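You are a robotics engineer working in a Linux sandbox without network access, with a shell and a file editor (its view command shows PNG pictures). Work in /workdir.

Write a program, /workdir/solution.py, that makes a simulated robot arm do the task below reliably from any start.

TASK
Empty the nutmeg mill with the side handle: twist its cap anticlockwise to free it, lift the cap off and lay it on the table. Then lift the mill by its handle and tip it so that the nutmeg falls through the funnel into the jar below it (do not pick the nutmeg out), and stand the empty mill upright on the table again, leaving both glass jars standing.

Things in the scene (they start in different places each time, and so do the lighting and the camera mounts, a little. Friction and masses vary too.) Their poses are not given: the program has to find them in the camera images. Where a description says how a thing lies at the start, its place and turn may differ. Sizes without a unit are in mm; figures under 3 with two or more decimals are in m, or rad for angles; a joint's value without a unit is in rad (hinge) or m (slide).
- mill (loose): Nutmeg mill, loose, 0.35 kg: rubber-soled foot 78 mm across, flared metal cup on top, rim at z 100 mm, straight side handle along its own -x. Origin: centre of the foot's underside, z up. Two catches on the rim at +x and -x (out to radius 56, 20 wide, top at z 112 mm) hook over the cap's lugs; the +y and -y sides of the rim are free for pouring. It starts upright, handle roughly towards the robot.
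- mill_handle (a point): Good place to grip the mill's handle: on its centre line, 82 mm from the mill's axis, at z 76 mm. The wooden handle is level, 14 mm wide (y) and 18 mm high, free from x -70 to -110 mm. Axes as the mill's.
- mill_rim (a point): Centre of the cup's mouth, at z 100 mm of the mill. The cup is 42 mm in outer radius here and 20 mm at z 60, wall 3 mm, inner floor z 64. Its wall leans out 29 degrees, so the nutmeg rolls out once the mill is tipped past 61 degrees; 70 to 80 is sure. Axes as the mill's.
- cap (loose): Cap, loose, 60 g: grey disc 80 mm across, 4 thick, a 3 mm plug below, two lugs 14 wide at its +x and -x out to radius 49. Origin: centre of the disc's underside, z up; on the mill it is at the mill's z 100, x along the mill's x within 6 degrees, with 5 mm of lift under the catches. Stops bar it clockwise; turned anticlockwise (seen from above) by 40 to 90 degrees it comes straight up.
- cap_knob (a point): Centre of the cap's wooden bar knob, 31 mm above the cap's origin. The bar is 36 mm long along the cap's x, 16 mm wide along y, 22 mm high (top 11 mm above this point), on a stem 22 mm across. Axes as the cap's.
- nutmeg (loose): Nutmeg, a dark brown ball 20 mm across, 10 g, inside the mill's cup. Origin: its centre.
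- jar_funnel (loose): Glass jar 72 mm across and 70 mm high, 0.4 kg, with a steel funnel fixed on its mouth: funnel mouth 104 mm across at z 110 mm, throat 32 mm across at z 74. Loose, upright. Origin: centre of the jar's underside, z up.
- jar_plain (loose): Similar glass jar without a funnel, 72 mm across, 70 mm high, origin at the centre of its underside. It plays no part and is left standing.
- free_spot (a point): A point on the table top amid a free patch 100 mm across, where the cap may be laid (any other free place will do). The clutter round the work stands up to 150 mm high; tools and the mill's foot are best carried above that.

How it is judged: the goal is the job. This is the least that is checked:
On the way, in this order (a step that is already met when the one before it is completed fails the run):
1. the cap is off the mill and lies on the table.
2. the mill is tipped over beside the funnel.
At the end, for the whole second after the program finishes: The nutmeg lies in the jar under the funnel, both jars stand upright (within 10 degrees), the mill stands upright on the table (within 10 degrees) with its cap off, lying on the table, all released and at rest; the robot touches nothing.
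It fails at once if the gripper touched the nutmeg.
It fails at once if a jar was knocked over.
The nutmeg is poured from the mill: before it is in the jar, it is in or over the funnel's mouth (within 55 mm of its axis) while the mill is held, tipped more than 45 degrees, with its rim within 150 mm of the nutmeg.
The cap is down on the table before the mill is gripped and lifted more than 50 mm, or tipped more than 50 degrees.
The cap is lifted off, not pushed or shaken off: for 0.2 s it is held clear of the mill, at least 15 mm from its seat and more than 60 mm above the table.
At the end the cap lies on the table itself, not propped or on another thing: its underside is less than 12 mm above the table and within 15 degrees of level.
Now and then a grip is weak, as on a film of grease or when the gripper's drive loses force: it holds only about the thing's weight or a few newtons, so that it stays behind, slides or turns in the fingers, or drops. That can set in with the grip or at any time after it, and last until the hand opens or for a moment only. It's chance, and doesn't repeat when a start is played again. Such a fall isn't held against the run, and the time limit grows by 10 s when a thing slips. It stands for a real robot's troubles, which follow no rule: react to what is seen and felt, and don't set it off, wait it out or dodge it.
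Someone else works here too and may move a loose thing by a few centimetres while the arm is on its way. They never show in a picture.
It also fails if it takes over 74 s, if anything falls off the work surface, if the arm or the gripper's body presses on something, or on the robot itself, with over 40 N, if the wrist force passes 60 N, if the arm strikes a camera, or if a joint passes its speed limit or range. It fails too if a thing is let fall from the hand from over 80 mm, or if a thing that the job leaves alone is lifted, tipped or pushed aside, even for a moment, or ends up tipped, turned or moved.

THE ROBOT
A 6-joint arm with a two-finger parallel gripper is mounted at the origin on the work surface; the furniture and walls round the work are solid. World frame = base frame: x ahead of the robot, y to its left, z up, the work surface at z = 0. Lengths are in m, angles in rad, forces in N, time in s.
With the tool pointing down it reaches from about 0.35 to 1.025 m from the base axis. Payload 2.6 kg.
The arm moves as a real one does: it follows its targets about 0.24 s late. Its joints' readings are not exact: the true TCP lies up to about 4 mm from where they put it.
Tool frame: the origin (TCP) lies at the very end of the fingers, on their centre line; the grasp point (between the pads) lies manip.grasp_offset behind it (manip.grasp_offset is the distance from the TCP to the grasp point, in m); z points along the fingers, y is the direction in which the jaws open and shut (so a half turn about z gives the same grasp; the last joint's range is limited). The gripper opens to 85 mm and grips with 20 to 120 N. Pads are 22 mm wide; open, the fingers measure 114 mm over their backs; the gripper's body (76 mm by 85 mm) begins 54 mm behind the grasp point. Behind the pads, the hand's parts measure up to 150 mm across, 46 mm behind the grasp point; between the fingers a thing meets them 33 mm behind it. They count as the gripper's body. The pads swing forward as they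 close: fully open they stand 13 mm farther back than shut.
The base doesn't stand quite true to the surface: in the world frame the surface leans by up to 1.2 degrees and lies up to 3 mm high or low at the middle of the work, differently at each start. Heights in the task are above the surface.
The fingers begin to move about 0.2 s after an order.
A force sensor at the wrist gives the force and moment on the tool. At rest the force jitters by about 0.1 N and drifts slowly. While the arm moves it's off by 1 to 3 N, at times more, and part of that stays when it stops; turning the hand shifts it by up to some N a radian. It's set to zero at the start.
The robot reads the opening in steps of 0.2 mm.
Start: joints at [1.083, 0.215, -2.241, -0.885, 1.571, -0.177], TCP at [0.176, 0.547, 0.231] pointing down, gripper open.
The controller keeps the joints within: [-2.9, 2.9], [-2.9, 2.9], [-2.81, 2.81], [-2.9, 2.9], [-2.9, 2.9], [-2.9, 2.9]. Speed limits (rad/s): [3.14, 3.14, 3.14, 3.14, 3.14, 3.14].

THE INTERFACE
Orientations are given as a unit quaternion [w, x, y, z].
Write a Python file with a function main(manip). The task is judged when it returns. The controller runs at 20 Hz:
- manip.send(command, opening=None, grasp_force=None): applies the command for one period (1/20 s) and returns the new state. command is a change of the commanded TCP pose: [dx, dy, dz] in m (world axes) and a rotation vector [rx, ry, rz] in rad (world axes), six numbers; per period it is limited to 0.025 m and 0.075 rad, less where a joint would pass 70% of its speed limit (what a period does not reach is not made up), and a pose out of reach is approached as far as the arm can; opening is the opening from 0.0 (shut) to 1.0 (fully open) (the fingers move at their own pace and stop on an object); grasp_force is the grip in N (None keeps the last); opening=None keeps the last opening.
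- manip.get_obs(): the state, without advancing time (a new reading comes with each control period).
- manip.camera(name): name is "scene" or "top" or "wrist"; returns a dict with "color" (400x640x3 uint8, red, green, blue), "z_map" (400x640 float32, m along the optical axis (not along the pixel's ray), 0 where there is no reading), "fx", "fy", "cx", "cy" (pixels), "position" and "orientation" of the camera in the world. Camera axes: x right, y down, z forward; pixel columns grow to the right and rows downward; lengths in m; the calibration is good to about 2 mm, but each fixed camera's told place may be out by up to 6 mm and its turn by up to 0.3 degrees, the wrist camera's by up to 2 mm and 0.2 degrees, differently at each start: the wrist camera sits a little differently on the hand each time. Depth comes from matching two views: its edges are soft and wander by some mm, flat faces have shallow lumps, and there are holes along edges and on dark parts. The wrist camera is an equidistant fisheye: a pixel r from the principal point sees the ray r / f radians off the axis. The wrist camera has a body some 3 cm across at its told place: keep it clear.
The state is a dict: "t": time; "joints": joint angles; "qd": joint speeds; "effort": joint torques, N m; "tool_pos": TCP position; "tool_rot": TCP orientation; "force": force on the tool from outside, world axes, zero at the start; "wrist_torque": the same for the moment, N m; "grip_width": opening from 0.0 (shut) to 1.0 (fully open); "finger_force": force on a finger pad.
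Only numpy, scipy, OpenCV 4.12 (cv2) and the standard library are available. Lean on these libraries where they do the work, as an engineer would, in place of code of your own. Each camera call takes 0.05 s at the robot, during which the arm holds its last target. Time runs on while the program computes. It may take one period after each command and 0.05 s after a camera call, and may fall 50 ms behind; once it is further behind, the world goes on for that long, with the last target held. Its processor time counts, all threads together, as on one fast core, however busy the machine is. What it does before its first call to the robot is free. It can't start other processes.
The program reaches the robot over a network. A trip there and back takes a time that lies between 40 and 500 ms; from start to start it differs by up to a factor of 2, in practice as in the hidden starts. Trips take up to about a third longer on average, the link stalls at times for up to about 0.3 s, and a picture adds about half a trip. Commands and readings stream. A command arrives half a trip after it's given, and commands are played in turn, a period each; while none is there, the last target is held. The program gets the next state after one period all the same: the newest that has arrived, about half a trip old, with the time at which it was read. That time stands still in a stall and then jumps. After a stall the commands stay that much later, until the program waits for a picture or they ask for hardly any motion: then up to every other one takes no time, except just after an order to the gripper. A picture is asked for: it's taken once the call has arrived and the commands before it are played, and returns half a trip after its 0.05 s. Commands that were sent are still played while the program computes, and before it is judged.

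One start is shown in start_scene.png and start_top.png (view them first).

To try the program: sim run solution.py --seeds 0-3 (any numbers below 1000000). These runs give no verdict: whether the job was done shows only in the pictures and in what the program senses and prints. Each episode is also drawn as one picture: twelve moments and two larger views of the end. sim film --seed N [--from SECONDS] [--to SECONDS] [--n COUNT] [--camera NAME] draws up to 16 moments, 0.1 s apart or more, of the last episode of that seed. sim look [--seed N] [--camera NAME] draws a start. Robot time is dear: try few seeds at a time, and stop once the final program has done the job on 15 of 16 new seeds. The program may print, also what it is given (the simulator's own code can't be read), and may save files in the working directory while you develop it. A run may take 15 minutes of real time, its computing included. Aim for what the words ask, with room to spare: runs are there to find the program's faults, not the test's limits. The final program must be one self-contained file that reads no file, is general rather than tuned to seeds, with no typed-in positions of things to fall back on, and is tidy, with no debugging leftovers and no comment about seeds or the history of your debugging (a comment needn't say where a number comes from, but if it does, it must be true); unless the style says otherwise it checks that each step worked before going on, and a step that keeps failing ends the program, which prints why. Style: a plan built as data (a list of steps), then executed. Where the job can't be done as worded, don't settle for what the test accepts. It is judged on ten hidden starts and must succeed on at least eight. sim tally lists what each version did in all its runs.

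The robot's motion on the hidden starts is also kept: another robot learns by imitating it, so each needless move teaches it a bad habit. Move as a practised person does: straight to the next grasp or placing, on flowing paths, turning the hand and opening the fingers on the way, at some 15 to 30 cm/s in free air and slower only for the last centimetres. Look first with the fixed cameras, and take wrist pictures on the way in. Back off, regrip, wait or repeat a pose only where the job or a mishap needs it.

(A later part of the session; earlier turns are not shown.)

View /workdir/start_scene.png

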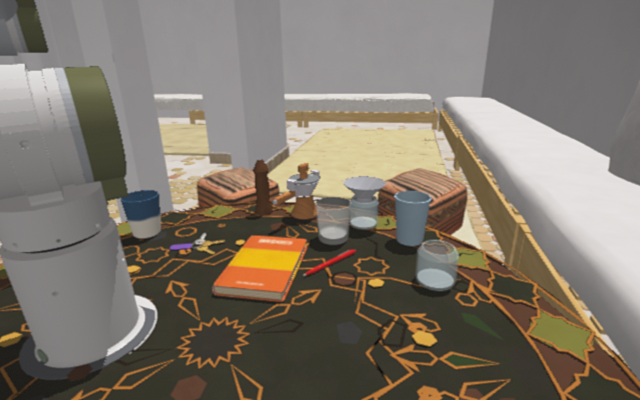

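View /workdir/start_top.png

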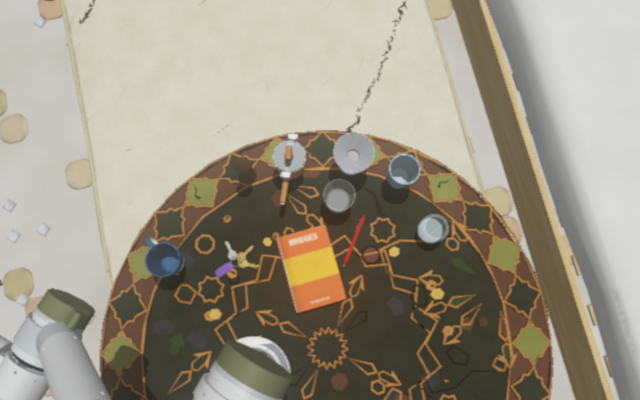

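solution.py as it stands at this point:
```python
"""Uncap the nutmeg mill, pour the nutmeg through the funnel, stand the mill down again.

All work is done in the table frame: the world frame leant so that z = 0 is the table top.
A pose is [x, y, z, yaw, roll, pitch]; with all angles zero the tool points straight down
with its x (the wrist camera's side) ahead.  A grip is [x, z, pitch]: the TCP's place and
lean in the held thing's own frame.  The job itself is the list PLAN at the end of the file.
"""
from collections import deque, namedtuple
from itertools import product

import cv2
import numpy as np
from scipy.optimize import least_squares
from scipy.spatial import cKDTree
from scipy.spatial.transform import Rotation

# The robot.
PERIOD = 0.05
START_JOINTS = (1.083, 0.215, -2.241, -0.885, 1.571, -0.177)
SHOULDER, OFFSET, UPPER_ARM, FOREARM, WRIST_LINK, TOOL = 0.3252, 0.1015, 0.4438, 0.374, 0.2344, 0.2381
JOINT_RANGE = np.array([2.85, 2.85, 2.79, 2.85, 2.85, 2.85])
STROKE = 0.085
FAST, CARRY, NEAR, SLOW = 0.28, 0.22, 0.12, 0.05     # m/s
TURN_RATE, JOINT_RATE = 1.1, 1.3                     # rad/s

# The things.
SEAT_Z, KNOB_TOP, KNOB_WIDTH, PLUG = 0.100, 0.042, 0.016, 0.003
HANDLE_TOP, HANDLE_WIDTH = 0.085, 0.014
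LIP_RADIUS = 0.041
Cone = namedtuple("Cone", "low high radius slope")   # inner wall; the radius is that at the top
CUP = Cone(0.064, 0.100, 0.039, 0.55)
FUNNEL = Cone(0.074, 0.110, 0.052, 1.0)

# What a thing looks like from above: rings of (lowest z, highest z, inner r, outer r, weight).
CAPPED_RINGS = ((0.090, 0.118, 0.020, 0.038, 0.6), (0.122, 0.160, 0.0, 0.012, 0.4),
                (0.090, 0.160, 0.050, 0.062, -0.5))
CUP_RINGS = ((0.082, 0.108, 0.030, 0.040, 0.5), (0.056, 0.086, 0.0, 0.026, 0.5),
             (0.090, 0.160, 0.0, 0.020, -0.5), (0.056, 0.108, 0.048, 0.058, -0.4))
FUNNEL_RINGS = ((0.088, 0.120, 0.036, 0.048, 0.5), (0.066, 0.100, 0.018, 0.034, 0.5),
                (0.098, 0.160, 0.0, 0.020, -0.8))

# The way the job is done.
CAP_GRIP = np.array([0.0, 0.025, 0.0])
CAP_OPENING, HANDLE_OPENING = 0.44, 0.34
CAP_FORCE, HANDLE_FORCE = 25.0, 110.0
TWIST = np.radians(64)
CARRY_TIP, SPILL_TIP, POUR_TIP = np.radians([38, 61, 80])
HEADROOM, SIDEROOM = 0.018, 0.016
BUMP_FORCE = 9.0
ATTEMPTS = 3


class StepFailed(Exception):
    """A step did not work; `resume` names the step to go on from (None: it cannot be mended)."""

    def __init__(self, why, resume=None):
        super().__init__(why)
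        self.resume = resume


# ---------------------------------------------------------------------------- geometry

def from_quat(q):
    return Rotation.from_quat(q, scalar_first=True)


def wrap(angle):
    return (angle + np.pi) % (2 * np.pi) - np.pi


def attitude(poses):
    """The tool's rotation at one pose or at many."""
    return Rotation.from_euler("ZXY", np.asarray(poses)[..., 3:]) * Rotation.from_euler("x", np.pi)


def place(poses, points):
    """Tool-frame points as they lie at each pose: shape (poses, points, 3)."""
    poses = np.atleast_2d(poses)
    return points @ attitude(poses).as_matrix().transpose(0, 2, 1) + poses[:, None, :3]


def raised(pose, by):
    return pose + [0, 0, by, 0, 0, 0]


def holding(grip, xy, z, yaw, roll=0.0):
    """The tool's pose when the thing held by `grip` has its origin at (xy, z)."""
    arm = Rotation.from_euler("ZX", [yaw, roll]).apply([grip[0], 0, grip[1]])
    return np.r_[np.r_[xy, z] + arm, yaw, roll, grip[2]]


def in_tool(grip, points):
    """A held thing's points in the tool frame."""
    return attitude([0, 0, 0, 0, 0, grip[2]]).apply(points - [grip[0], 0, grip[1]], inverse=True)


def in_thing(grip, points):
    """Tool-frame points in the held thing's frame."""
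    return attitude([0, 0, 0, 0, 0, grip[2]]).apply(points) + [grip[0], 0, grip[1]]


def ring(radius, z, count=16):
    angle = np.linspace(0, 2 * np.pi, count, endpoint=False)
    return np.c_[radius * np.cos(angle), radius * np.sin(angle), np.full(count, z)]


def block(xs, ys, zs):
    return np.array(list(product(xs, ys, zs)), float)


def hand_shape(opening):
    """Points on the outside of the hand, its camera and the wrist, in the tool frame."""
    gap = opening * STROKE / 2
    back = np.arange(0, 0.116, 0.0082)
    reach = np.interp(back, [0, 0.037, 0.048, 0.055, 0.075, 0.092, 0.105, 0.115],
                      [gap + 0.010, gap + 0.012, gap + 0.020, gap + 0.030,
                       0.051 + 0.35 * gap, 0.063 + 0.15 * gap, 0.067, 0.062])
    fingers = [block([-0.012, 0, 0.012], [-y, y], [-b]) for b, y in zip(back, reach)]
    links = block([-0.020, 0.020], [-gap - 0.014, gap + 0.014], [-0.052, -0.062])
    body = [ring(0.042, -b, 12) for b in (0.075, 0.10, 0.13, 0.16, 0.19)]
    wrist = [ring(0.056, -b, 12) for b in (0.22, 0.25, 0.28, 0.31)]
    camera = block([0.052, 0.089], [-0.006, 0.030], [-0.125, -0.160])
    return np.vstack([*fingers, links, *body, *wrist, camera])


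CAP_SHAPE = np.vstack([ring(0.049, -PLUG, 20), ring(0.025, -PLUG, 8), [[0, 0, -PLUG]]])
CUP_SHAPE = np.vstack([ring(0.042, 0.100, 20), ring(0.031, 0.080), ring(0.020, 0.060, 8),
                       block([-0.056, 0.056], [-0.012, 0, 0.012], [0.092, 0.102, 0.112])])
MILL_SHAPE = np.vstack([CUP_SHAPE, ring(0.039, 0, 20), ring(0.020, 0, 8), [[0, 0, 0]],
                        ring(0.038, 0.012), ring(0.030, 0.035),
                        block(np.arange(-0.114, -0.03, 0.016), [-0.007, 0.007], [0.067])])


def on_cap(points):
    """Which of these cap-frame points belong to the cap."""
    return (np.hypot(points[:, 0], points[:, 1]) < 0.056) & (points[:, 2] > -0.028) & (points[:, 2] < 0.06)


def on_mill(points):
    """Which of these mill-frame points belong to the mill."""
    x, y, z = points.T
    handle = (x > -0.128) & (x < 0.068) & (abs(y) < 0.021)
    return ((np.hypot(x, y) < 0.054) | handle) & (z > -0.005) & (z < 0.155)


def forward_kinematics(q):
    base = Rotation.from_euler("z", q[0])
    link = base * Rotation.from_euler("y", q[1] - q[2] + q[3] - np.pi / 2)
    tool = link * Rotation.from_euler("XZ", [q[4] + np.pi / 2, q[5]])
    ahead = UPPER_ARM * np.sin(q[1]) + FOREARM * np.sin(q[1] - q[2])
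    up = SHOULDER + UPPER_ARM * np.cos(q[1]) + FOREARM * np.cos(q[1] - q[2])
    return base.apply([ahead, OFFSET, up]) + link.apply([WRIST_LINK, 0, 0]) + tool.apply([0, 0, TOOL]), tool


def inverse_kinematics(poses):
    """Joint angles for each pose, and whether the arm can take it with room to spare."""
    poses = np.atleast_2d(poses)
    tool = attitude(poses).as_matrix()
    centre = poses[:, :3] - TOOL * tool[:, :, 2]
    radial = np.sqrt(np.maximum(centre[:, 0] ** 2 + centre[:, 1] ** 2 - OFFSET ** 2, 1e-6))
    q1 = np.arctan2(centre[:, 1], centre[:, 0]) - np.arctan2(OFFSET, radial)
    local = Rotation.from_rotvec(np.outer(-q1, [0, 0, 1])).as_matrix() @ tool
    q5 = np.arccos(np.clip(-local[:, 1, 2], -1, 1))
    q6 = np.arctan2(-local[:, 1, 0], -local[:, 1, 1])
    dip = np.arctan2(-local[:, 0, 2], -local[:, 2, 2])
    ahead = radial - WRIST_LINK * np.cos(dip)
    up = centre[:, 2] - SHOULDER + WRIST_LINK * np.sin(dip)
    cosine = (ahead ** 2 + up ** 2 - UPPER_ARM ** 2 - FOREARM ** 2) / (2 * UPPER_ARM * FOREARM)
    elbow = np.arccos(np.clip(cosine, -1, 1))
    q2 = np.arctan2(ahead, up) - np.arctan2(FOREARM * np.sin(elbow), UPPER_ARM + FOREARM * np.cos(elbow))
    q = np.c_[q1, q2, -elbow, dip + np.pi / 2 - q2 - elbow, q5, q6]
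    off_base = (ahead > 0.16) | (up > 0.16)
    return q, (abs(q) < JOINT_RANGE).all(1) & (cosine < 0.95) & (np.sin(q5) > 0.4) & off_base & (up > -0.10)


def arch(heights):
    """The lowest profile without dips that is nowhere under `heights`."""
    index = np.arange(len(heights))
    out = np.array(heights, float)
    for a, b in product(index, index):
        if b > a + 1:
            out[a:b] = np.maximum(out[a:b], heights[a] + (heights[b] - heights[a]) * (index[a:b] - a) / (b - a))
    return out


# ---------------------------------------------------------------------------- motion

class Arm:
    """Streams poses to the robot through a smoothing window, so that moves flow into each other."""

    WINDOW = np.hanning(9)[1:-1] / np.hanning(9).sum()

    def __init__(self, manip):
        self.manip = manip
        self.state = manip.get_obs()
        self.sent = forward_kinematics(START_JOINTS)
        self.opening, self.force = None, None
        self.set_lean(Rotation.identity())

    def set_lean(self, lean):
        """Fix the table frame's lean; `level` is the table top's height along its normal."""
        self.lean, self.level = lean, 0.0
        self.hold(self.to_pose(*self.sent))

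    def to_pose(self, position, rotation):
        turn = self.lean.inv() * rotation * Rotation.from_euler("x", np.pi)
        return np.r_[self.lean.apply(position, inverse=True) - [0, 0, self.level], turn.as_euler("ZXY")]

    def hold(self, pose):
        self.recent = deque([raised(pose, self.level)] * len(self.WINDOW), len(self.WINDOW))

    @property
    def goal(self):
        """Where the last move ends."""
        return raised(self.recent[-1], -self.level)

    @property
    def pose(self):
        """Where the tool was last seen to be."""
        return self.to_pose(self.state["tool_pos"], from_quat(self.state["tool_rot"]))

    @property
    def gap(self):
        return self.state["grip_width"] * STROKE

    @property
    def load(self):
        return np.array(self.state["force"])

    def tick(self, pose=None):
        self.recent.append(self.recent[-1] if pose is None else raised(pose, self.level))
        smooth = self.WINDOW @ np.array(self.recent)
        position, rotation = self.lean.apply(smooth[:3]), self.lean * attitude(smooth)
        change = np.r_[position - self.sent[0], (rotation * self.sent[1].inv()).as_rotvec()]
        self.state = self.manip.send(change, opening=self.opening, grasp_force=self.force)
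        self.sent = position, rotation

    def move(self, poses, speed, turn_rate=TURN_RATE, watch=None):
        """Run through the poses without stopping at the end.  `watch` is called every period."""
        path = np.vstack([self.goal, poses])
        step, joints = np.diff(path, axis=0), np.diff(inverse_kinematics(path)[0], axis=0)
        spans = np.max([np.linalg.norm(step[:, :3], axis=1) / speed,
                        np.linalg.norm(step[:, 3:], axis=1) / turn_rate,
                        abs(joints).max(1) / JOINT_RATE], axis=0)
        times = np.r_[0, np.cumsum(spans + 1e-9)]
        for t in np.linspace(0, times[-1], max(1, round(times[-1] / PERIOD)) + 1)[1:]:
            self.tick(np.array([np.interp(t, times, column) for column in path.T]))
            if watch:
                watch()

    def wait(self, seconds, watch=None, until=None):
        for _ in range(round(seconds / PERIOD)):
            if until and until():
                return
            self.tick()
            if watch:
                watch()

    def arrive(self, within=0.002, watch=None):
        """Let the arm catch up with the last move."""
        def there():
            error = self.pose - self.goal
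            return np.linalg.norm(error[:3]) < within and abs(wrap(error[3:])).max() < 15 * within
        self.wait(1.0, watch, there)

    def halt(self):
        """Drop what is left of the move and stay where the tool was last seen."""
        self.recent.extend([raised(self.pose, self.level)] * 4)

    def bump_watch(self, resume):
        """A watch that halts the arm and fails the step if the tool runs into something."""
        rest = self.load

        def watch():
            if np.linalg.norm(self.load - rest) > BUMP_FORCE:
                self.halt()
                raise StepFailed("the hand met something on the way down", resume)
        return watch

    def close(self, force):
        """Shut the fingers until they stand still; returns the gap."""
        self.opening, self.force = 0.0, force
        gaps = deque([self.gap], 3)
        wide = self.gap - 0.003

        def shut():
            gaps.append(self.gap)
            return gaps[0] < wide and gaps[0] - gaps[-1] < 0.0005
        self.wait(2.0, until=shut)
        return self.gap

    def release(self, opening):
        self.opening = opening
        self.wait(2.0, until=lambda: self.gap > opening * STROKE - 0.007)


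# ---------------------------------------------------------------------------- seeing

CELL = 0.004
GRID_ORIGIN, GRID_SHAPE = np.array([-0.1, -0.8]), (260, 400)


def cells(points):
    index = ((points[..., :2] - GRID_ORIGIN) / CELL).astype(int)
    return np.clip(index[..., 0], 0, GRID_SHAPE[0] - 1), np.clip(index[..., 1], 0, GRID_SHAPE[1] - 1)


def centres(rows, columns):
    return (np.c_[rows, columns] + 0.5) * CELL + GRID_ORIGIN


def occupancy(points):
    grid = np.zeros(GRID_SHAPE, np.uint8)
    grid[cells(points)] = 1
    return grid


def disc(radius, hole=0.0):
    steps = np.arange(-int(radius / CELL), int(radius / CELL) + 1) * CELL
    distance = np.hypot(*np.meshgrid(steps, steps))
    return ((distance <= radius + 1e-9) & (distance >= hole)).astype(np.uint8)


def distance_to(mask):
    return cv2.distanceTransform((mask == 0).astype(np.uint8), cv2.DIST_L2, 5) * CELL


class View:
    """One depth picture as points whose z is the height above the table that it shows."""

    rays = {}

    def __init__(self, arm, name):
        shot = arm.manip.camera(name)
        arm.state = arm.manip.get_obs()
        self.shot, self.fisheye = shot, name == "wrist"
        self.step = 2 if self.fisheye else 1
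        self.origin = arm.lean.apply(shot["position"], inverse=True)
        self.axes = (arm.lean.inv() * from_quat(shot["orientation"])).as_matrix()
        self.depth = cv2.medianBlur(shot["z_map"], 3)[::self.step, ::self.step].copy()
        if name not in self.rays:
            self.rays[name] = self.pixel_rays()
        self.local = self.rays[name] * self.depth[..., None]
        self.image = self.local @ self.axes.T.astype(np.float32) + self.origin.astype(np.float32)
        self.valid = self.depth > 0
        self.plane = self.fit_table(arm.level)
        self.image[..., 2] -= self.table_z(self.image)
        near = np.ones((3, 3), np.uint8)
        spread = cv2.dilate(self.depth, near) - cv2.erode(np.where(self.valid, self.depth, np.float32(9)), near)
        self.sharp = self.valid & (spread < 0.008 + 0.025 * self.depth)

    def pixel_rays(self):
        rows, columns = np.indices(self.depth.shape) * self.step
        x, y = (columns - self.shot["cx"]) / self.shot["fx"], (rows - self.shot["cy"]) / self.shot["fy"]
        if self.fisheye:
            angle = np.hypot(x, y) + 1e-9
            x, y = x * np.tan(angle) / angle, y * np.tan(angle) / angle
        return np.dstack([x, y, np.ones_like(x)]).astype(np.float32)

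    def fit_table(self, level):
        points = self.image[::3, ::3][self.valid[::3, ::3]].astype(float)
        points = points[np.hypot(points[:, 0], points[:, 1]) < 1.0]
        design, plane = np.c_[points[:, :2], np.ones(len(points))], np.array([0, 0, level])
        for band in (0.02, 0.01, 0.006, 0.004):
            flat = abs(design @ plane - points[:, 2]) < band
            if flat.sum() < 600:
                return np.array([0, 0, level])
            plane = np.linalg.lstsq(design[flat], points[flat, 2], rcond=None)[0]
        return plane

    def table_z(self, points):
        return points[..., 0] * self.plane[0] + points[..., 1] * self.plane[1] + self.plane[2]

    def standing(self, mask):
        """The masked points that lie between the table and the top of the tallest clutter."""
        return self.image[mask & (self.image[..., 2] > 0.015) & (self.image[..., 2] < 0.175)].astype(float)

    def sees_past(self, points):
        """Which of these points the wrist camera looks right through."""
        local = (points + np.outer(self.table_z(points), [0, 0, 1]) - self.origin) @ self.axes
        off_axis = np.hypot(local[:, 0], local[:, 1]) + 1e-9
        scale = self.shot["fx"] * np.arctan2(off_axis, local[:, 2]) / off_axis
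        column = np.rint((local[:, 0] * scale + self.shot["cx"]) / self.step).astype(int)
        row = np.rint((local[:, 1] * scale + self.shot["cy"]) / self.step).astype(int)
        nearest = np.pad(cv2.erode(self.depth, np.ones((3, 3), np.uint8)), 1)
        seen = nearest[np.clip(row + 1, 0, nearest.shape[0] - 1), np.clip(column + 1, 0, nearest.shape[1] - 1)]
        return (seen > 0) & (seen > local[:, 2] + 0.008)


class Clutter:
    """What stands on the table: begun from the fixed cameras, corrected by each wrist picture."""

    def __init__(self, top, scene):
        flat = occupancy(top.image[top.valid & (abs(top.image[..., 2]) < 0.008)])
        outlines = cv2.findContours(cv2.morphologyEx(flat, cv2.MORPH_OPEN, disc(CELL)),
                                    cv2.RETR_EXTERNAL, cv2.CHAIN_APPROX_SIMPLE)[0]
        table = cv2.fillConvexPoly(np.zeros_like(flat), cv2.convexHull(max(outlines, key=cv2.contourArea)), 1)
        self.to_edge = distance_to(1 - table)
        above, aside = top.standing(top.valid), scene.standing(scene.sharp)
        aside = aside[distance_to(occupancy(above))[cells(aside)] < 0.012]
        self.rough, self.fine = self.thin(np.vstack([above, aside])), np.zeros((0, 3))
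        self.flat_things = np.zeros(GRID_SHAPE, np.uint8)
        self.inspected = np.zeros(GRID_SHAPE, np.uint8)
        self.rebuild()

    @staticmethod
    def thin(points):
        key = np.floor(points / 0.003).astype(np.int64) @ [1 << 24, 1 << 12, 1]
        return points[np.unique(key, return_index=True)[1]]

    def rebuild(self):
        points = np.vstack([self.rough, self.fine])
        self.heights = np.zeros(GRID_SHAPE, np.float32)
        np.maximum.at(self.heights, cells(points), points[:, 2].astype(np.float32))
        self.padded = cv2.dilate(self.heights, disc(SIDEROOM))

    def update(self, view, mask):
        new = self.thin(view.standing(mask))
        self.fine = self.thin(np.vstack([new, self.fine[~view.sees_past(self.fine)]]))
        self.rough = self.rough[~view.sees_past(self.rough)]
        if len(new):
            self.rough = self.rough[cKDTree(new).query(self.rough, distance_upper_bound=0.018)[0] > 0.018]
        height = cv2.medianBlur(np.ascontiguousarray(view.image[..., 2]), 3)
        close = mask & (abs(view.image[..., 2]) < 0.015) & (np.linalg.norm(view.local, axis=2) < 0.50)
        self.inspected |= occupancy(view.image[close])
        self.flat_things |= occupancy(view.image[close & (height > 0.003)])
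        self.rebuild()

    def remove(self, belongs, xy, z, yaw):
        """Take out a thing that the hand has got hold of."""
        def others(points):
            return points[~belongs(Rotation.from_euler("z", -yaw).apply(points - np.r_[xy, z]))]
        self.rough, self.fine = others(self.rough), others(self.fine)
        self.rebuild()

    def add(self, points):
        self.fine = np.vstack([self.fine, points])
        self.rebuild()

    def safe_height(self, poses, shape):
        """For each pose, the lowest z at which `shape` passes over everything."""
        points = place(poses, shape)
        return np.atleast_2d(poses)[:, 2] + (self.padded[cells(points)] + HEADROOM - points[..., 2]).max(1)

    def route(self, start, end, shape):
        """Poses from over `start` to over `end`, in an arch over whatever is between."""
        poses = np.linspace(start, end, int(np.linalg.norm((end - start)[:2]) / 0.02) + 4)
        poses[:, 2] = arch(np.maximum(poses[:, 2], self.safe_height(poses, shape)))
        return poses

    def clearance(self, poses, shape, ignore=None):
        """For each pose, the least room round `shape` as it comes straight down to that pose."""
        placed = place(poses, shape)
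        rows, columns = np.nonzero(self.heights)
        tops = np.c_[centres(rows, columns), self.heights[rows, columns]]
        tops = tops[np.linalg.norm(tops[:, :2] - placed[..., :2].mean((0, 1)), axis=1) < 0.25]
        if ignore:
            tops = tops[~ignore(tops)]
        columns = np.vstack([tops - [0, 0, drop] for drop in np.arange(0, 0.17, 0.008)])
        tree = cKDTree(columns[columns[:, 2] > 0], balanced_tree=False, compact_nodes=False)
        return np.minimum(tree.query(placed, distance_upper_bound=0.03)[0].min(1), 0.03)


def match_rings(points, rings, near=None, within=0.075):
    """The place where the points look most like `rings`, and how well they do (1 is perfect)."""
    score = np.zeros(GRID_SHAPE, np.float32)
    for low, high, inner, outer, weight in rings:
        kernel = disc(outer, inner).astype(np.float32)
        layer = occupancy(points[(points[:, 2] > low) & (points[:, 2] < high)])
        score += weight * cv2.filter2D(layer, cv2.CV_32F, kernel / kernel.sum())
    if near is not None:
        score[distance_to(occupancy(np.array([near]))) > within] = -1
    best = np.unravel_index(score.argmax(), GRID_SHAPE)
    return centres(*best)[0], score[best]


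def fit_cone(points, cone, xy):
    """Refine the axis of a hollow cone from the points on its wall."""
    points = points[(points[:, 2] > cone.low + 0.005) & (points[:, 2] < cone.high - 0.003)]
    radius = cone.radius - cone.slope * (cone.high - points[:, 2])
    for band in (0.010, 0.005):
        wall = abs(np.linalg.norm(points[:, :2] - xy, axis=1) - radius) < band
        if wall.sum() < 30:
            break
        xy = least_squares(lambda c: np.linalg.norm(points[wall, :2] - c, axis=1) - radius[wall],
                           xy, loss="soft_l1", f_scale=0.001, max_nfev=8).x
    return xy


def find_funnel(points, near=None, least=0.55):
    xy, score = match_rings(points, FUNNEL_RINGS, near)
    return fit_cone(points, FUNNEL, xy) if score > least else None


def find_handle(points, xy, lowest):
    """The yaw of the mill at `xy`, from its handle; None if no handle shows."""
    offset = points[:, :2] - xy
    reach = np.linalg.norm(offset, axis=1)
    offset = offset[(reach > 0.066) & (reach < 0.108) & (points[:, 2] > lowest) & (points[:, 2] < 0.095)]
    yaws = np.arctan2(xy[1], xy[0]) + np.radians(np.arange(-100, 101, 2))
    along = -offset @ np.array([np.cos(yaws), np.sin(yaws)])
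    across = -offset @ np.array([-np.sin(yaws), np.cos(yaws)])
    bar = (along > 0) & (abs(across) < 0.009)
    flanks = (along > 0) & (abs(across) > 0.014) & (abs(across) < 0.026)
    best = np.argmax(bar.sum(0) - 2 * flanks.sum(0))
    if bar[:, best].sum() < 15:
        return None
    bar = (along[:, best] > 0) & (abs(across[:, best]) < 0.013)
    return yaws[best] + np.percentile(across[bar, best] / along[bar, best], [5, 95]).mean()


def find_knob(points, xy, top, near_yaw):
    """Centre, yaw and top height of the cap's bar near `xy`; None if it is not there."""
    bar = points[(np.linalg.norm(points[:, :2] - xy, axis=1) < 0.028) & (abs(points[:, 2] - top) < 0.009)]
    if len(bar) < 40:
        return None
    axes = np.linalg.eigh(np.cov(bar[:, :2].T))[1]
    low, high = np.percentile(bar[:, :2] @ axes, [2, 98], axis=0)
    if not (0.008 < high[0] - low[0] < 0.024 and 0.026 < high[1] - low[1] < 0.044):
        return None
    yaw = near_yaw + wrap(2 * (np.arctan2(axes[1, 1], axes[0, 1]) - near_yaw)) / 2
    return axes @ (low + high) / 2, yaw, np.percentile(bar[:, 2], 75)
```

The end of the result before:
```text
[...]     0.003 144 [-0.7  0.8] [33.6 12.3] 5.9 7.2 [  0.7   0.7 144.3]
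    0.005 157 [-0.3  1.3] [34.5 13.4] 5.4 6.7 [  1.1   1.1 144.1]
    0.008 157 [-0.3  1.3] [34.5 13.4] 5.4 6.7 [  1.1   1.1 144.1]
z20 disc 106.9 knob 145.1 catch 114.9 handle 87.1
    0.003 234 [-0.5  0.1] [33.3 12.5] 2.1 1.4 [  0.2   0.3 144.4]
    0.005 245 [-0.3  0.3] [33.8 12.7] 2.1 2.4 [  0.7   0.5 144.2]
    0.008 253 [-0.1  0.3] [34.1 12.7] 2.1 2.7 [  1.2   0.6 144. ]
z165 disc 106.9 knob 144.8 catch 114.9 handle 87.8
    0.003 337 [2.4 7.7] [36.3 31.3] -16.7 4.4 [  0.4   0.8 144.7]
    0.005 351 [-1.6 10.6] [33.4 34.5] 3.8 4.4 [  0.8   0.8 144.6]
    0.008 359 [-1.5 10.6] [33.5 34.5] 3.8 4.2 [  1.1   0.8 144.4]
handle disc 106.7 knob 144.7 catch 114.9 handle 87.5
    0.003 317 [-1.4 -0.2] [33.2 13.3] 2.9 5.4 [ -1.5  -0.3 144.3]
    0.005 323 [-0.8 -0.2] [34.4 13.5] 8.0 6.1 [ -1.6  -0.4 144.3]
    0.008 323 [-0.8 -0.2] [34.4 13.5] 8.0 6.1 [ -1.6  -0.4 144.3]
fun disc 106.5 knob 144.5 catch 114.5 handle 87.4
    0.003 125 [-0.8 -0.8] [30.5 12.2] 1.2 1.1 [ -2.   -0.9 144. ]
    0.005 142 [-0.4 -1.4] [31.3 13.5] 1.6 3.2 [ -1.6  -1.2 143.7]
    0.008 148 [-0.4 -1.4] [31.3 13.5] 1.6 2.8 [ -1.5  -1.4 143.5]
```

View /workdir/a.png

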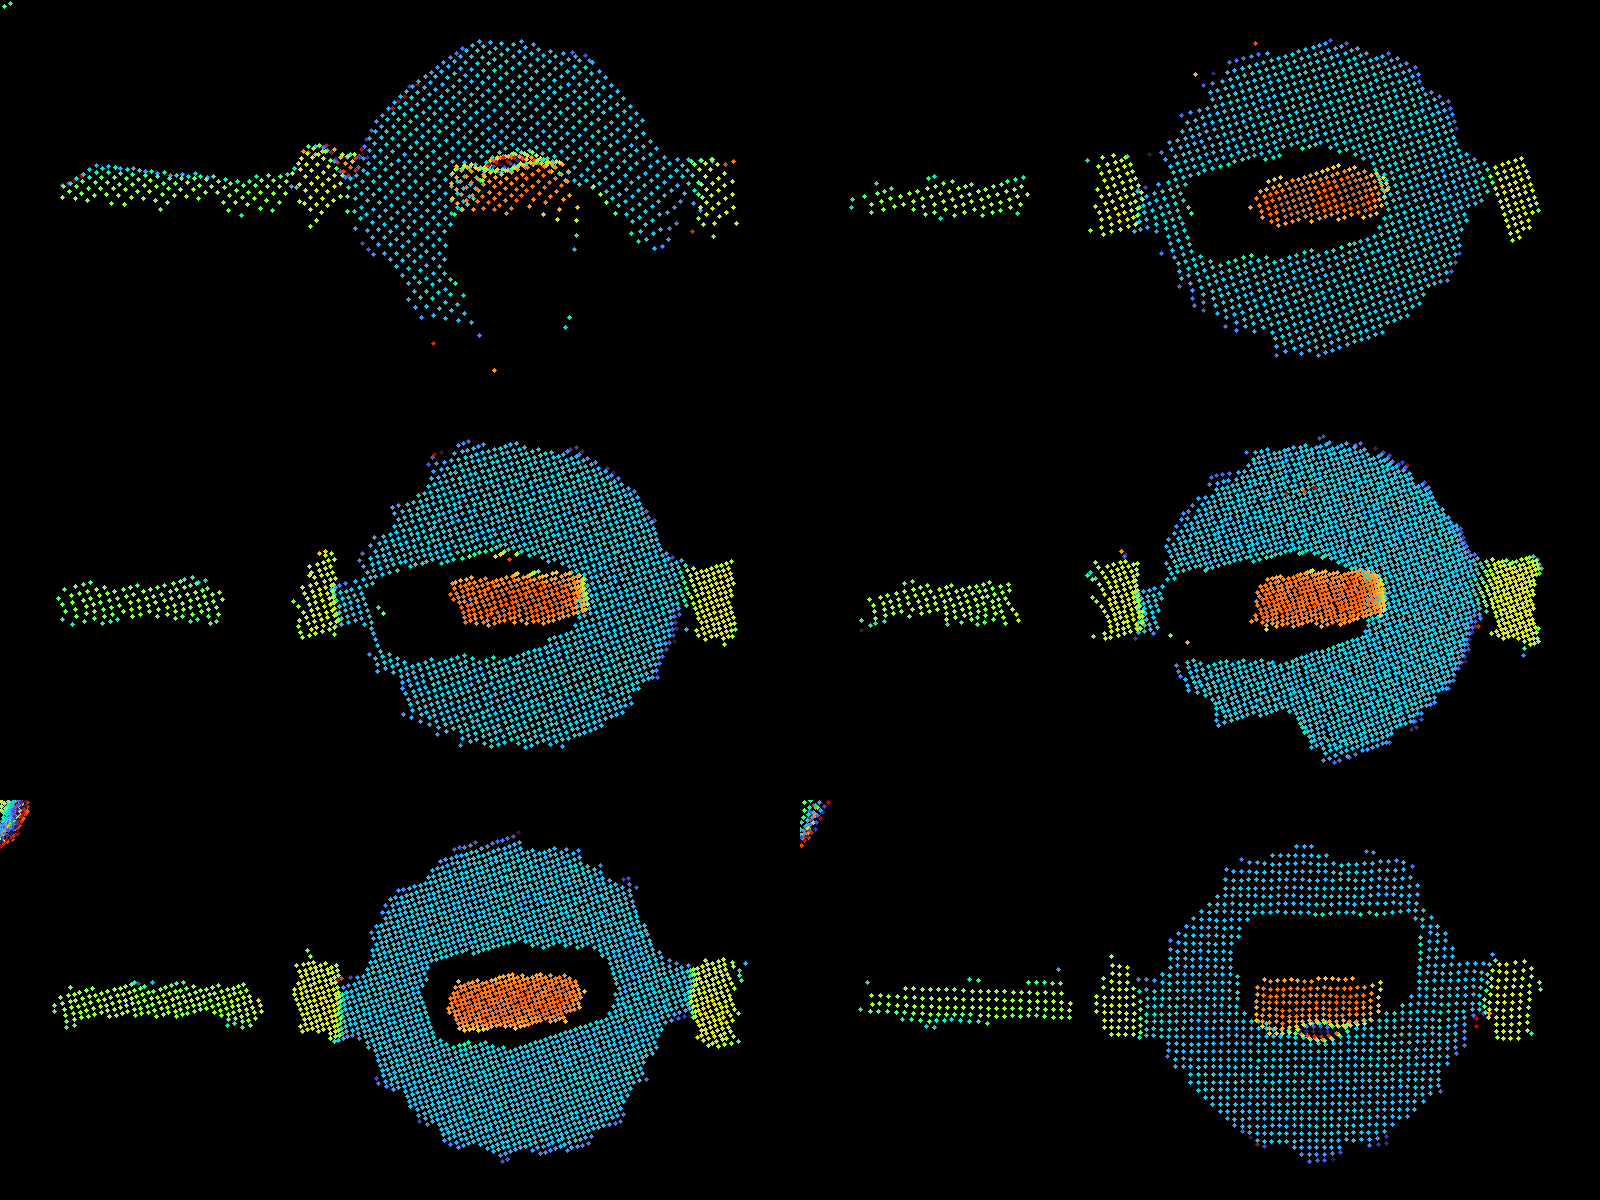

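```bash
cd /workdir; python3 - <<'E'
s=open('solution.py').read()
def rep(a,b):
    global s
    assert s.count(a)==1,a
    s=s.replace(a,b)
rep('HEADROOM, SIDEROOM = 0.018, 0.016\n','TRAVEL_ROOM, POUR_ROOM = 0.030, 0.014\nFOOT_HEIGHT = 0.135                                  # least height of the carried mill\nTHROW = 0.024                                        # how far the nutmeg flies on from the lip\n')
rep('self.padded = cv2.dilate(self.heights, disc(SIDEROOM))','self.padded = {room: cv2.dilate(self.heights, disc(room + CELL / 2)) + room\n                       for room in (TRAVEL_ROOM, POUR_ROOM)}')
rep('''poses, shape):
        """For each pose, the lowest z at which `shape` passes over everything."""''','''poses, shape, room=TRAVEL_ROOM):
        """For each pose, the lowest z at which `shape` passes over everything."""''')
rep('(self.padded[cells(points)] + HEADROOM - points[..., 2])','(self.padded[room][cells(points)] - points[..., 2])')
rep('''        close = mask & (abs(view.image[..., 2]) < 0.015) & (np.linalg.norm(view.local, axis=2) < 0.50)
''','''        low = (abs(view.image[..., 2]) < 0.015) | ~view.valid
        close = mask & (cv2.erode(low.astype(np.uint8), np.ones((7, 7), np.uint8)) > 0)
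        close &= np.linalg.norm(view.local, axis=2) < 0.50
''')
a=s.index('    score = np.zeros(GRID_SHAPE, np.float32)\n    for low');b=s.index('def fit_cone')
s=s[:a]+'''    window = np.s_[:, :]
    if near is not None:
        (top, bottom), (left, right) = cells(near + np.array([[-1], [1]]) * (within + 0.064))
        window = np.s_[top:bottom + 1, left:right + 1]
    score = np.zeros(GRID_SHAPE, np.float32)
    for low, high, inner, outer, weight in rings:
        kernel = disc(outer, inner).astype(np.float32)
        layer = occupancy(points[(points[:, 2] > low) & (points[:, 2] < high)])[window].astype(np.float32)
        score[window] += weight * cv2.filter2D(layer, -1, kernel / kernel.sum(), borderType=cv2.BORDER_CONSTANT)
    if near is not None:
        score[distance_to(occupancy(np.array([near]))) > within] = -1
    best = np.unravel_index(score.argmax(), GRID_SHAPE)
    return centres(*best)[0], score[best]


'''+s[b:]
rep('''        xy = least_squares(lambda c: np.linalg.norm(points[wall, :2] - c, axis=1) - radius[wall],
                           xy, loss="soft_l1", f_scale=0.001, max_nfev=8).x
''','''        xy = least_squares(lambda c: np.linalg.norm(points[wall, :2] - c[:2], axis=1) - radius[wall] - c[2],
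                           [*xy, 0], loss="soft_l1", f_scale=0.001, max_nfev=8).x[:2]
''')
rep('(abs(points[:, 2] - top) < 0.009)]','(abs(points[:, 2] - top) < 0.010)]')
rep('''        return None
    axes = np''','''        return None
    top = np.percentile(bar[:, 2], 70)
    bar = bar[abs(bar[:, 2] - top) < 0.004]
    axes = np''')
rep('return axes @ (low + high) / 2, yaw, np.percentile(bar[:, 2], 75)','return axes @ (low + high) / 2, yaw, top')
s+='''

def cup_surface():
    """The surfaces of the open mill that the wrist camera sees, as dense points."""
    profile = [(r, CUP.low) for r in np.arange(0.001, 0.019, 0.0012)]
    profile += [(CUP.radius - CUP.slope * (CUP.high - z), z) for z in np.arange(CUP.low, CUP.high, 0.001)]
    profile += [(0.040, CUP.high), (0.042, CUP.high)]
    tops = np.arange(0.046, 0.0561, 0.001)
    return np.vstack([*(ring(r, z, int(5000 * r) + 4) for r, z in profile),
                      block(np.r_[-tops, tops], np.arange(-0.010, 0.0101, 0.001), [0.112]),
                      block(np.arange(-0.110, -0.056, 0.001), np.arange(-0.007, 0.0071, 0.001), [HANDLE_TOP])])


CUP_SURFACE = cKDTree(cup_surface())


def find_mill_in_hand(tool_points, grip):
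    """The grip as the wrist camera shows it, or None if the mill is not in the hand."""
    near = tool_points[(np.linalg.norm(tool_points, axis=1) < 0.165) & (abs(tool_points[:, 1]) < 0.045)]
    if len(near) < 300:
        return None
    near = near[::len(near) // 300]

    def gaps(trial, limit=0.004):
        return np.minimum(CUP_SURFACE.query(in_thing(trial, near), distance_upper_bound=limit)[0], limit)

    pinch = in_tool(grip, np.array([grip[0], 0, HANDLE_TOP - 0.009]))
    swung = [np.r_[np.array([grip[0], HANDLE_TOP - 0.009]) - in_thing([0, 0, pitch], pinch)[::2], pitch]
             for pitch in grip[2] + np.radians(np.arange(-60, 21, 5))]
    start = min(swung, key=lambda trial: gaps(trial, 0.008).mean())
    fit = least_squares(gaps, start, args=(0.012,), loss="cauchy", f_scale=0.002, x_scale=[1, 1, 12], max_nfev=15)
    return fit.x if (gaps(fit.x) < 0.002).mean() > 0.45 else None


def nutmeg_in_cup(mill_points):
    """Whether something stands proud of the inside of the cup."""
    r, z = np.hypot(mill_points[:, 0], mill_points[:, 1]), mill_points[:, 2]
    inside = (z > CUP.low + 0.007) & (z < CUP.high + 0.008) & (r < CUP.radius - CUP.slope * (CUP.high - z) - 0.007)
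    return inside.sum() > 25


# ---------------------------------------------------------------------------- the job

class Job:
    """The steps of the job, and what has been learnt about the scene so far."""

    def __init__(self, manip):
        self.arm = Arm(manip)
        self.clutter = None
        self.mill_xy = self.mill_yaw = None      # where the mill stands, or last stood
        self.cap_xy = self.cap_z = self.cap_yaw = None
        self.funnel = self.funnel_aside = None   # the best estimate, and the scene camera's
        self.grip = self.held = None             # held: None, on_cap or on_mill
        self.pour = None

    # ------------------------------------------------------------------------ looking

    def look(self):
        """Take a wrist picture and bring the clutter and the funnel up to date from it.

        Returns the view, the points of what stands on the table, and every point that
        is not on the hand in the tool frame."""
        view = View(self.arm, "wrist")
        tool = view.local @ self.camera_axes.T + self.camera_origin
        hand = view.valid & (abs(tool[..., 0]) < 0.024) & (abs(tool[..., 1]) < 0.085) & (tool[..., 2] < 0.003)
        clear = view.sharp & (cv2.dilate(hand.astype(np.uint8), np.ones((7, 7), np.uint8)) == 0)
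        tool_points = tool[clear].astype(float)
        if self.held:
            held = self.held(in_thing(self.grip, tool.reshape(-1, 3))).reshape(hand.shape)
            clear &= cv2.dilate(held.astype(np.uint8), np.ones((7, 7), np.uint8)) == 0
        self.clutter.update(view, clear)
        points = view.standing(clear)
        seen = find_funnel(points, self.funnel, least=0.65)
        if seen is not None:
            self.funnel = seen
        return view, points, tool_points

    def survey(self):
        arm = self.arm
        top, scene, wrist = View(arm, "top"), View(arm, "scene"), arm.manip.camera("wrist")
        to_tool = from_quat(arm.state["tool_rot"]).inv()
        self.camera_origin = to_tool.apply(wrist["position"] - arm.state["tool_pos"]).astype(np.float32)
        self.camera_axes = (to_tool * from_quat(wrist["orientation"])).as_matrix().astype(np.float32)
        points = top.standing(top.valid)
        self.mill_xy, score = match_rings(points, CAPPED_RINGS)
        self.mill_yaw = find_handle(points, self.mill_xy, 0.04)
        self.funnel = find_funnel(points)
        if score < 0.55 or self.funnel is None:
            raise StepFailed("the top camera does not show the mill and the funnel", "survey")
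        if self.mill_yaw is None:
            self.mill_yaw = np.arctan2(self.mill_xy[1], self.mill_xy[0])
        self.cap_xy, self.cap_z, self.cap_yaw = self.mill_xy, SEAT_Z, self.mill_yaw
        self.clutter = Clutter(top, scene)
        aside = find_funnel(scene.standing(scene.sharp), self.funnel, least=0.35)
        self.scene_error = np.zeros(2) if aside is None else aside - self.funnel
        slope = (top.plane + scene.plane) / 2
        arm.set_lean(Rotation.from_rotvec([slope[1], -slope[0], 0]))

    def free_spot(self, near, radius, pose_at, shape, cost):
        """The pose that sets the held thing down on bare table, close to `near` and with room round it."""
        clutter = self.clutter
        bare = np.minimum(distance_to(clutter.flat_things | (clutter.heights > 0)), clutter.to_edge)
        rows, columns = np.nonzero(bare[::2, ::2] > radius)
        spots = centres(2 * rows, 2 * columns)
        return spots

    # ------------------------------------------------------------------------ the cap

    def reach_over_knob(self):
        arm = self.arm
        arm.opening = CAP_OPENING
        over = holding(CAP_GRIP, self.cap_xy, self.cap_z + 0.07, self.cap_yaw)
        if np.linalg.norm((over - arm.goal)[:2]) > 0.3:
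            route = self.clutter.route(arm.goal, over, hand_shape(1.0))
            arm.move(route[1:-10], FAST)
            xy, score = match_rings(self.look()[1], CAPPED_RINGS, self.cap_xy)
            if score > 0.55:
                over[:2] = self.cap_xy = xy
        arm.move(self.clutter.route(arm.goal, over, hand_shape(CAP_OPENING)), FAST)
        arm.wait(0.2)

    def grip_knob(self):
        arm = self.arm
        view, points, _ = self.look()
        xy, score = match_rings(points, CAPPED_RINGS, self.cap_xy)
        knob = find_knob(points, xy, SEAT_Z + KNOB_TOP, self.cap_yaw) if score > 0.5 else None
        if knob is None:
            if score > 0.35:
                self.cap_xy = xy
            raise StepFailed("the cap's knob does not show under the hand", "reach over the knob")
        self.cap_xy, self.cap_yaw, top = knob
        self.mill_xy = self.cap_xy
        yaw = find_handle(points, self.mill_xy, 0.076)
        self.mill_yaw = self.mill_yaw if yaw is None else yaw
        arm.level = view.table_z(self.cap_xy) + top - SEAT_Z - KNOB_TOP
        self.take(holding(CAP_GRIP, self.cap_xy, SEAT_Z, self.cap_yaw), 0.032, CAP_FORCE, KNOB_WIDTH,
                  "reach over the knob")
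        self.grip, self.held = CAP_GRIP, on_cap

    def take(self, pose, approach, force, width, resume):
        """Come straight down round something `width` wide, and shut the fingers on it."""
        arm, opening = self.arm, self.arm.opening
        try:
            arm.move([raised(pose, approach)], NEAR)
            if np.linalg.norm((arm.pose - pose)[:2]) > 0.012:
                arm.arrive(0.006)
            watch = arm.bump_watch(resume)
            arm.move([raised(pose, 0.012)], NEAR, watch=watch)
            arm.move([pose], SLOW, watch=watch)
            arm.wait(0.2, watch)
            if abs(arm.close(force) - width) > 0.005:
                raise StepFailed(f"the fingers shut to {1000 * arm.gap:.0f} mm, not {1000 * width:.0f}", resume)
        except StepFailed:
            arm.release(opening)
            arm.move([raised(arm.goal, approach + 0.02)], NEAR)
            raise

    def twist_cap(self):
        arm = self.arm
        turned = arm.goal
        turned[3] = self.mill_yaw + TWIST
        arm.move([turned], SLOW, turn_rate=1.2)
        arm.arrive(0.008)

    def cap_spot(self):
        """The nearest bare patch that the cap can be laid on without passing over much."""
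        clutter, arm = self.clutter, self.arm
        bare = np.minimum(distance_to(clutter.flat_things | (clutter.heights > 0)), clutter.to_edge)
        tall = distance_to(clutter.heights > 0.04)
        unseen = cv2.blur(1 - clutter.inspected.astype(np.float32), (21, 21))
        rows, columns = np.nonzero((bare > 0.054) & (tall > 0.07))
        spots = centres(rows, columns)
        way = np.linspace(self.mill_xy, spots, 12)
        crossing = np.exp(-(distance_to(clutter.heights > 0.04)[cells(way[4:])] / 0.04) ** 2).mean(0)
        cost = (np.linalg.norm(spots - self.mill_xy, axis=1) + 0.3 * crossing + 0.4 * unseen[rows, columns]
                + 8 * np.maximum(0.068 - bare[rows, columns], 0) + 4 * np.maximum(0.095 - tall[rows, columns], 0))
        poses = np.tile(holding(self.grip, (0, 0), PLUG + 0.001, arm.goal[3]), (len(spots), 1))
        poses[:, :2] += spots
        cost[~inverse_kinematics(poses)[1]] = np.inf
        if not np.isfinite(cost).any():
            raise StepFailed("there is no free patch for the cap")
        return poses[cost.argmin()]

    def lift_cap(self):
        arm = self.arm
        self.clutter.remove(on_cap, self.cap_xy, SEAT_Z + 0.04, 0)
        self.cap_pose = self.cap_spot()
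        arm.move([raised(arm.goal, 0.012)], SLOW)
        arm.move([raised(arm.goal, 0.04)], NEAR)

    def lay_cap(self):
        arm = self.arm
        shape = np.vstack([hand_shape(0.2), in_tool(self.grip, CAP_SHAPE)])
        arm.move(self.clutter.route(arm.goal, raised(self.cap_pose, 0.06), shape), CARRY)
        self.look()
        watch = arm.bump_watch(None)
        arm.move([raised(self.cap_pose, 0.014)], NEAR, watch=watch)
        arm.move([self.cap_pose], SLOW, watch=watch)
        arm.wait(0.25, watch)
        arm.release(HANDLE_OPENING)
        self.held = None
        arm.move([raised(arm.goal, 0.05)], CARRY)

    # ------------------------------------------------------------------------ the mill

    def choose_grip(self):
        """The grip on the handle that keeps the hand clear of the mill's neighbours."""
        grips = np.array(list(product((-0.086, -0.097), (0.059, 0.066), np.radians([0, -8, 8, -16, 16, -24]))))
        grips[:, 0] -= (HANDLE_TOP - 0.009 - grips[:, 1]) * np.tan(grips[:, 2])
        hand = hand_shape(HANDLE_OPENING)
        poses = np.array([holding(grip, self.mill_xy, 0, self.mill_yaw) for grip in grips])
        turn = Rotation.from_euler("z", -self.mill_yaw)
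        room = self.clutter.clearance(poses, hand, lambda tops: on_mill(turn.apply(tops - np.r_[self.mill_xy, 0])))
        catch = [cKDTree(in_tool(grip, CUP_SHAPE)).query(hand)[0].min() for grip in grips]
        cost = (100 * np.maximum(0.014 - room, 0) + 100 * np.maximum(0.010 - np.array(catch), 0) + abs(grips[:, 2])
                + 10 * abs(grips[:, 0] + 0.086) + 20 * abs(grips[:, 1] - 0.059) + 10 * ~inverse_kinematics(poses)[1])
        print("grip", grips[cost.argmin()], room[cost.argmin()], room[0], cost.min())
        return grips[cost.argmin()]

    def reach_over_handle(self):
        arm = self.arm
        arm.opening = HANDLE_OPENING
        over = holding(self.choose_grip(), self.mill_xy, 0.09, self.mill_yaw)
        arm.move(self.clutter.route(arm.goal, over, hand_shape(HANDLE_OPENING)), FAST)
        arm.wait(0.2)

    def grip_handle(self):
        arm = self.arm
        view, points, _ = self.look()
        xy, score = match_rings(points, CUP_RINGS, self.mill_xy)
        xy = fit_cone(points, CUP, xy)
        yaw = find_handle(points, xy, 0.076)
        print("cup", xy, score, yaw)
        if score < 0.5 or yaw is None:
            raise StepFailed("the open mill does not show under the hand", "reach over the handle")
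        self.mill_xy, self.mill_yaw = xy, yaw
        grip = self.choose_grip()
        self.take(holding(grip, xy, 0, yaw), 0.065, HANDLE_FORCE, HANDLE_WIDTH, "reach over the handle")
        self.grip, self.held = grip, on_mill
        self.clutter.remove(on_mill, xy, 0, yaw)

    def carried_shape(self):
        return np.vstack([hand_shape(0.17), in_tool(self.grip, MILL_SHAPE)])

    def plan_pour(self):
        """Poses that tip the mill over the funnel, from the side that lets the lip come lowest."""
        shape, best = self.carried_shape(), None
        tips = np.r_[np.linspace(CARRY_TIP, SPILL_TIP, 4), np.linspace(SPILL_TIP, POUR_TIP, 3)[1:]]
        bearing = np.arctan2(self.funnel[1], self.funnel[0])
        for side, turn in product((1, -1), np.radians(np.arange(-10, 111, 12))):
            yaw = bearing + side * turn
            aim = self.funnel - THROW * side * np.array([np.sin(yaw), -np.cos(yaw)])
            lips = Rotation.from_euler("ZX", [[yaw, side * tip] for tip in tips]).apply([0, -side * LIP_RADIUS, CUP.high])
            poses = np.array([holding(self.grip, aim - lip[:2], -lip[2], yaw, side * tip) for lip, tip in zip(lips, tips)])
            lip_heights = np.maximum(self.clutter.safe_height(poses, shape, POUR_ROOM) - poses[:, 2],
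                                     FUNNEL.high + POUR_ROOM)
            lip_heights[0] = max(lip_heights[0], FOOT_HEIGHT - place(poses[0], shape)[..., 2].min())
            lip_heights = np.maximum.accumulate(lip_heights[::-1])[::-1]
            lip_heights[1:3] = np.maximum(lip_heights[1:3], np.linspace(lip_heights[0], lip_heights[3], 4)[1:3])
            poses[:, 2] += lip_heights
            joints, fine = inverse_kinematics(np.vstack([self.arm.goal, poses]))
            cost = 12 * lip_heights[3:].mean() + 0.25 * abs(np.diff(joints, axis=0)).max(1).sum()
            if fine[1:].all() and (best is None or cost < best[0]):
                best = cost, poses, lip_heights
        if best is None:
            raise StepFailed("the arm cannot tip the mill over the funnel")
        print("pour", best[1][-1].round(3), best[2].round(3))
        return best[1]

    def check_mill(self):
        """Measure how the mill sits in the hand; returns whether the nutmeg is in it."""
        tool_points = self.look()[2]
        grip = find_mill_in_hand(tool_points, self.grip)
        print("in hand", self.grip, grip)
        if grip is None:
            raise StepFailed("the mill is not in the hand")
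        self.grip = grip
        return nutmeg_in_cup(in_thing(grip, tool_points))

    def lift_mill(self):
        arm = self.arm
        arm.move([raised(arm.goal, 0.01)], SLOW)
        arm.move([holding(self.grip, self.mill_xy, FOOT_HEIGHT - 0.02, self.mill_yaw)], 0.18)
        print("nutmeg", self.check_mill())

    def carry_to_funnel(self):
        arm = self.arm
        self.pour = self.plan_pour()
        start = holding(self.grip, self.mill_xy, FOOT_HEIGHT, self.mill_yaw)
        arm.move(self.clutter.route(start, self.pour[0], self.carried_shape()), CARRY, turn_rate=0.8)

    def pour_nutmeg(self):
        arm = self.arm
        scene = View(arm, "scene")
        points = scene.standing(scene.sharp)
        aside = find_funnel(points, self.funnel, least=0.35)
        print("aside", None if aside is None else aside - self.scene_error - self.funnel)
        arm.move(self.pour, NEAR, turn_rate=0.6)
        arm.wait(0.7)
        print("nutmeg", self.check_mill())

    def stand_mill(self):
        arm = self.arm
        down = holding(self.grip, self.mill_xy, 0.001, self.mill_yaw)
        arm.move(self.pour[::-1], CARRY, turn_rate=0.9)
        arm.move(self.clutter.route(arm.goal, raised(down, FOOT_HEIGHT), self.carried_shape()), CARRY, turn_rate=0.9)
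        self.check_mill()
        down = holding(self.grip, self.mill_xy, 0.001, self.mill_yaw)
        watch = arm.bump_watch(None)
        arm.move([raised(down, 0.10), raised(down, 0.016)], NEAR, watch=watch)
        arm.move([down], SLOW, watch=watch)
        arm.wait(0.3)
        arm.release(HANDLE_OPENING)
        self.held = None

    def withdraw(self):
        arm = self.arm
        arm.move([raised(arm.goal, 0.11)], CARRY)
        arm.arrive(0.004)
        self.look()


PLAN = [
    ("survey", Job.survey),
    ("reach over the knob", Job.reach_over_knob),
    ("grip the knob", Job.grip_knob),
    ("twist the cap", Job.twist_cap),
    ("lift the cap", Job.lift_cap),
    ("lay the cap down", Job.lay_cap),
    ("reach over the handle", Job.reach_over_handle),
    ("grip the handle", Job.grip_handle),
    ("lift the mill", Job.lift_mill),
    ("carry it to the funnel", Job.carry_to_funnel),
    ("pour", Job.pour_nutmeg),
    ("stand the mill down", Job.stand_mill),
    ("withdraw", Job.withdraw),
]


def main(manip):
    job, names = Job(manip), [name for name, _ in PLAN]
    failures, index = dict.fromkeys(names, 0), 0
    while index < len(PLAN):
        name, step = PLAN[index]
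        print(f"{job.arm.state['t']:5.1f} s  {name}")
        try:
            step(job)
            index += 1
        except StepFailed as failure:
            failures[name] += 1
            print(f"'{name}' failed: {failure}")
            if failure.resume is None or failures[name] >= ATTEMPTS:
                print("Giving up.")
                return
            index = names.index(failure.resume)
    print("Done.")
'''
open('solution.py','w').write(s)
E
cat > wrap.txt <<'E'


_main = main
def main(manip):
    import pickle, time, traceback
    class Rec:
        grasp_offset = manip.grasp_offset
        log, pics = [], []
        def get_obs(s): return manip.get_obs()
        def send(s, c, opening=None, grasp_force=None):
            o = manip.send(c, opening=opening, grasp_force=grasp_force); s.log.append((c, opening, o)); return o
        def camera(s, n):
            c = manip.camera(n); s.pics.append((n, c, manip.get_obs())); return c
    r = Rec()
    try:
        _main(r)
    except Exception:
        print(traceback.format_exc())
    print("end", manip.get_obs()["t"])
    r.camera("scene"); r.camera("top")
    f = "data/r_%d.pkl" % (time.time() * 1000 % 1e9); print(f)
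    pickle.dump((r.log, r.pics), open(f, "wb"))
E
cat > go.sh <<'E'
cat solution.py wrap.txt > dev.py; sim run dev.py --seeds $1 | tee -a runs.log
E
OMP_NUM_THREADS=1 python3 t2.py | cut -c1-250; sh go.sh 0
```

```text
[ 0.534 -0.046] 0.83 0.37 -0.15 fun [ 0.533 -0.275] 0.93 0.27 scene [-0.003  0.005] [-0.01   0.005] 0.6 [0.072 0.016 0.352]
[ 0.53  -0.014] 0.86 0.33 -0.04 fun [ 0.554 -0.146] 0.91 0.29 scene [ 0.016 -0.012] [ 0.011 -0.012] 0.5 [0.033 0.017 0.344]
[ 0.562 -0.106] 0.82 0.39 -0.43 fun [ 0.529 -0.397] 0.94 0.24 scene [-0.003 -0.005] [-0.007 -0.004] 0.66 [0.029 0.017 0.341]
[0.51 0.03] 0.74 0.42 -0.61 fun [ 0.367 -0.395] 0.95 0.25 scene [-0.001  0.001] [-0.007 -0.   ] 0.8 [0.025 0.015 0.346]
[ 0.502 -0.058] 0.82 0.42 -0.49 fun [ 0.464 -0.192] 0.95 0.27 scene [ 0.006 -0.002] [-0. -0.] 0.66 [0.027 0.016 0.341]
[ 0.522 -0.05 ] 0.88 0.43 -0.48 fun [ 0.508 -0.381] 0.9 0.27 scene [0.01  0.003] [ 0.004 -0.   ] 0.64 [0.026 0.016 0.337]
[0.518 0.01 ] 0.89 0.36 -0.23 fun [ 0.516 -0.448] 0.86 0.26 scene [ 0.006 -0.006] [ 0.003 -0.007] 0.7 [0.034 0.016 0.34 ]
[ 0.546 -0.078] 0.9 0.36 -0.42 fun [ 0.459 -0.207] 0.96 0.27 scene [ 0.003 -0.003] [ 0.001 -0.005] 0.61 [0.026 0.015 0.417]
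moving [ 0.558 -0.106] 0.73 (array([ 0.55923859, -0.10635723]), np.float64(-0.27926342501579526), np.float64(0.14412173628807068)) -0.31592203900918986 fun [ 0.5256 -0.3996] 0.68 [0.009 0.004 0.027 0.166]
z26 [ 0.558 -0.11 ] 0.83 (array([ 0.56107619, -0.10914693]), np.float64(-0.19878354434682777), np.float64(0.14485740959644317)) -0.33254650009794356 fun [ 0.5245 -0.3983] 0.8 [0.006 0.004 0.017 0.167]
z20 [ 0.562 -0.11 ] 0.82 (array([ 0.56040313, -0.1097132 ]), np.float64(-0.2762612405765612), np.float64(0.1447586640715599)) -0.30831572281899794 fun [ 0.5241 -0.3987] 0.81 [0.005 0.003 0.013 0.17 ]
z165 [ 0.558 -0.11 ] 0.82 (array([ 0.56065029, -0.10956733]), np.float64(-0.22263052208034662), np.float64(0.1447764590382576)) -0.31314605875786866 fun [ 0.5247 -0.3991] 0.76 [0.007 0.004 0.018 0.167]
handle [ 0.558 -0.11 ] 0.87 (array([ 0.55942184, -0.10993239]), np.float64(-0.21420312051300439), np.float64(0.1447549045085907)) -0.32012360856749594 fun [ 0.5252 -0.3983] 0.83 [0.006 0.004 0.021 0.167]
free [ 0.558 -0.106] 0.74 (array([ 0.56014436, -0.10815718]), np.float64(-0.3800180470142438), np.float64(0.1432949811220169)) -0.319185243720143 fun [ 0.526 -0.397] 0.4 [0.007 0.005 0.019 0.158]
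fun [ 0.558 -0.11 ] 0.83 (array([ 0.55916149, -0.11046066]), np.float64(-0.2734553750339632), np.float64(0.14448231756687163)) -0.310959580134011 fun [ 0.5252 -0.398 ] 0.92 [0.007 0.003 0.018 0.169]
0.000540977620137495 [-8.58954129e-05  4.98599350e-05 -6.06631259e-05]
seed 0: ran (26.78 s, 0.32 s of it while the program computed)
  peaks (forces smoothed over 0.04 s; joint_speed as a share of its limit): {'wrist_N': 8.23, 'joint_speed': 0.39}
  printed:
      0.0 s  survey
      0.4 s  reach over the knob
      3.8 s  grip the knob
      5.5 s  twist the cap
      6.7 s  lift the cap
      7.3 s  lay the cap down
     10.4 s  reach over the handle
    grip [-0.086  0.066  0.   ] 0.014235650129052913 0.011202192784004857 0.14000000000000012
     11.6 s  grip the handle
    cup [ 0.55897704 -0.10741356] 0.99116546 -0.3013177955861877
    grip [-0.086  0.059  0.   ] 0.019464910102251234 0.019464910102251234 0.0
     14.1 s  lift the mill
    in hand [-0.086  0.059  0.   ] [-0.08551252  0.06126799  0.00771458]
    nutmeg True
     15.1 s  carry it to the funnel
    pour [ 0.428 -0.352  0.158 -1.098 -1.396  0.008] [0.213 0.183 0.154 0.124 0.124 0.124]
     16.4 s  pour
    aside [8.56207701e-05 1.85388939e-03]
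    in hand [-0.08551252  0.06126799  0.00771458] [-0.08454716  0.06018003 -0.01351494]
    nutmeg False
     18.8 s  stand the mill down
    in hand [-0.08454716  0.06018003 -0.01351494] [-0.08509674  0.06109252 -0.0077418 ]
     23.4 s  withdraw
    Done.
    end 25.0667
    data/r_217731428.pkl
seed 0 drawn, picture: /workdir/pics/film_10_0.png
1 run
```

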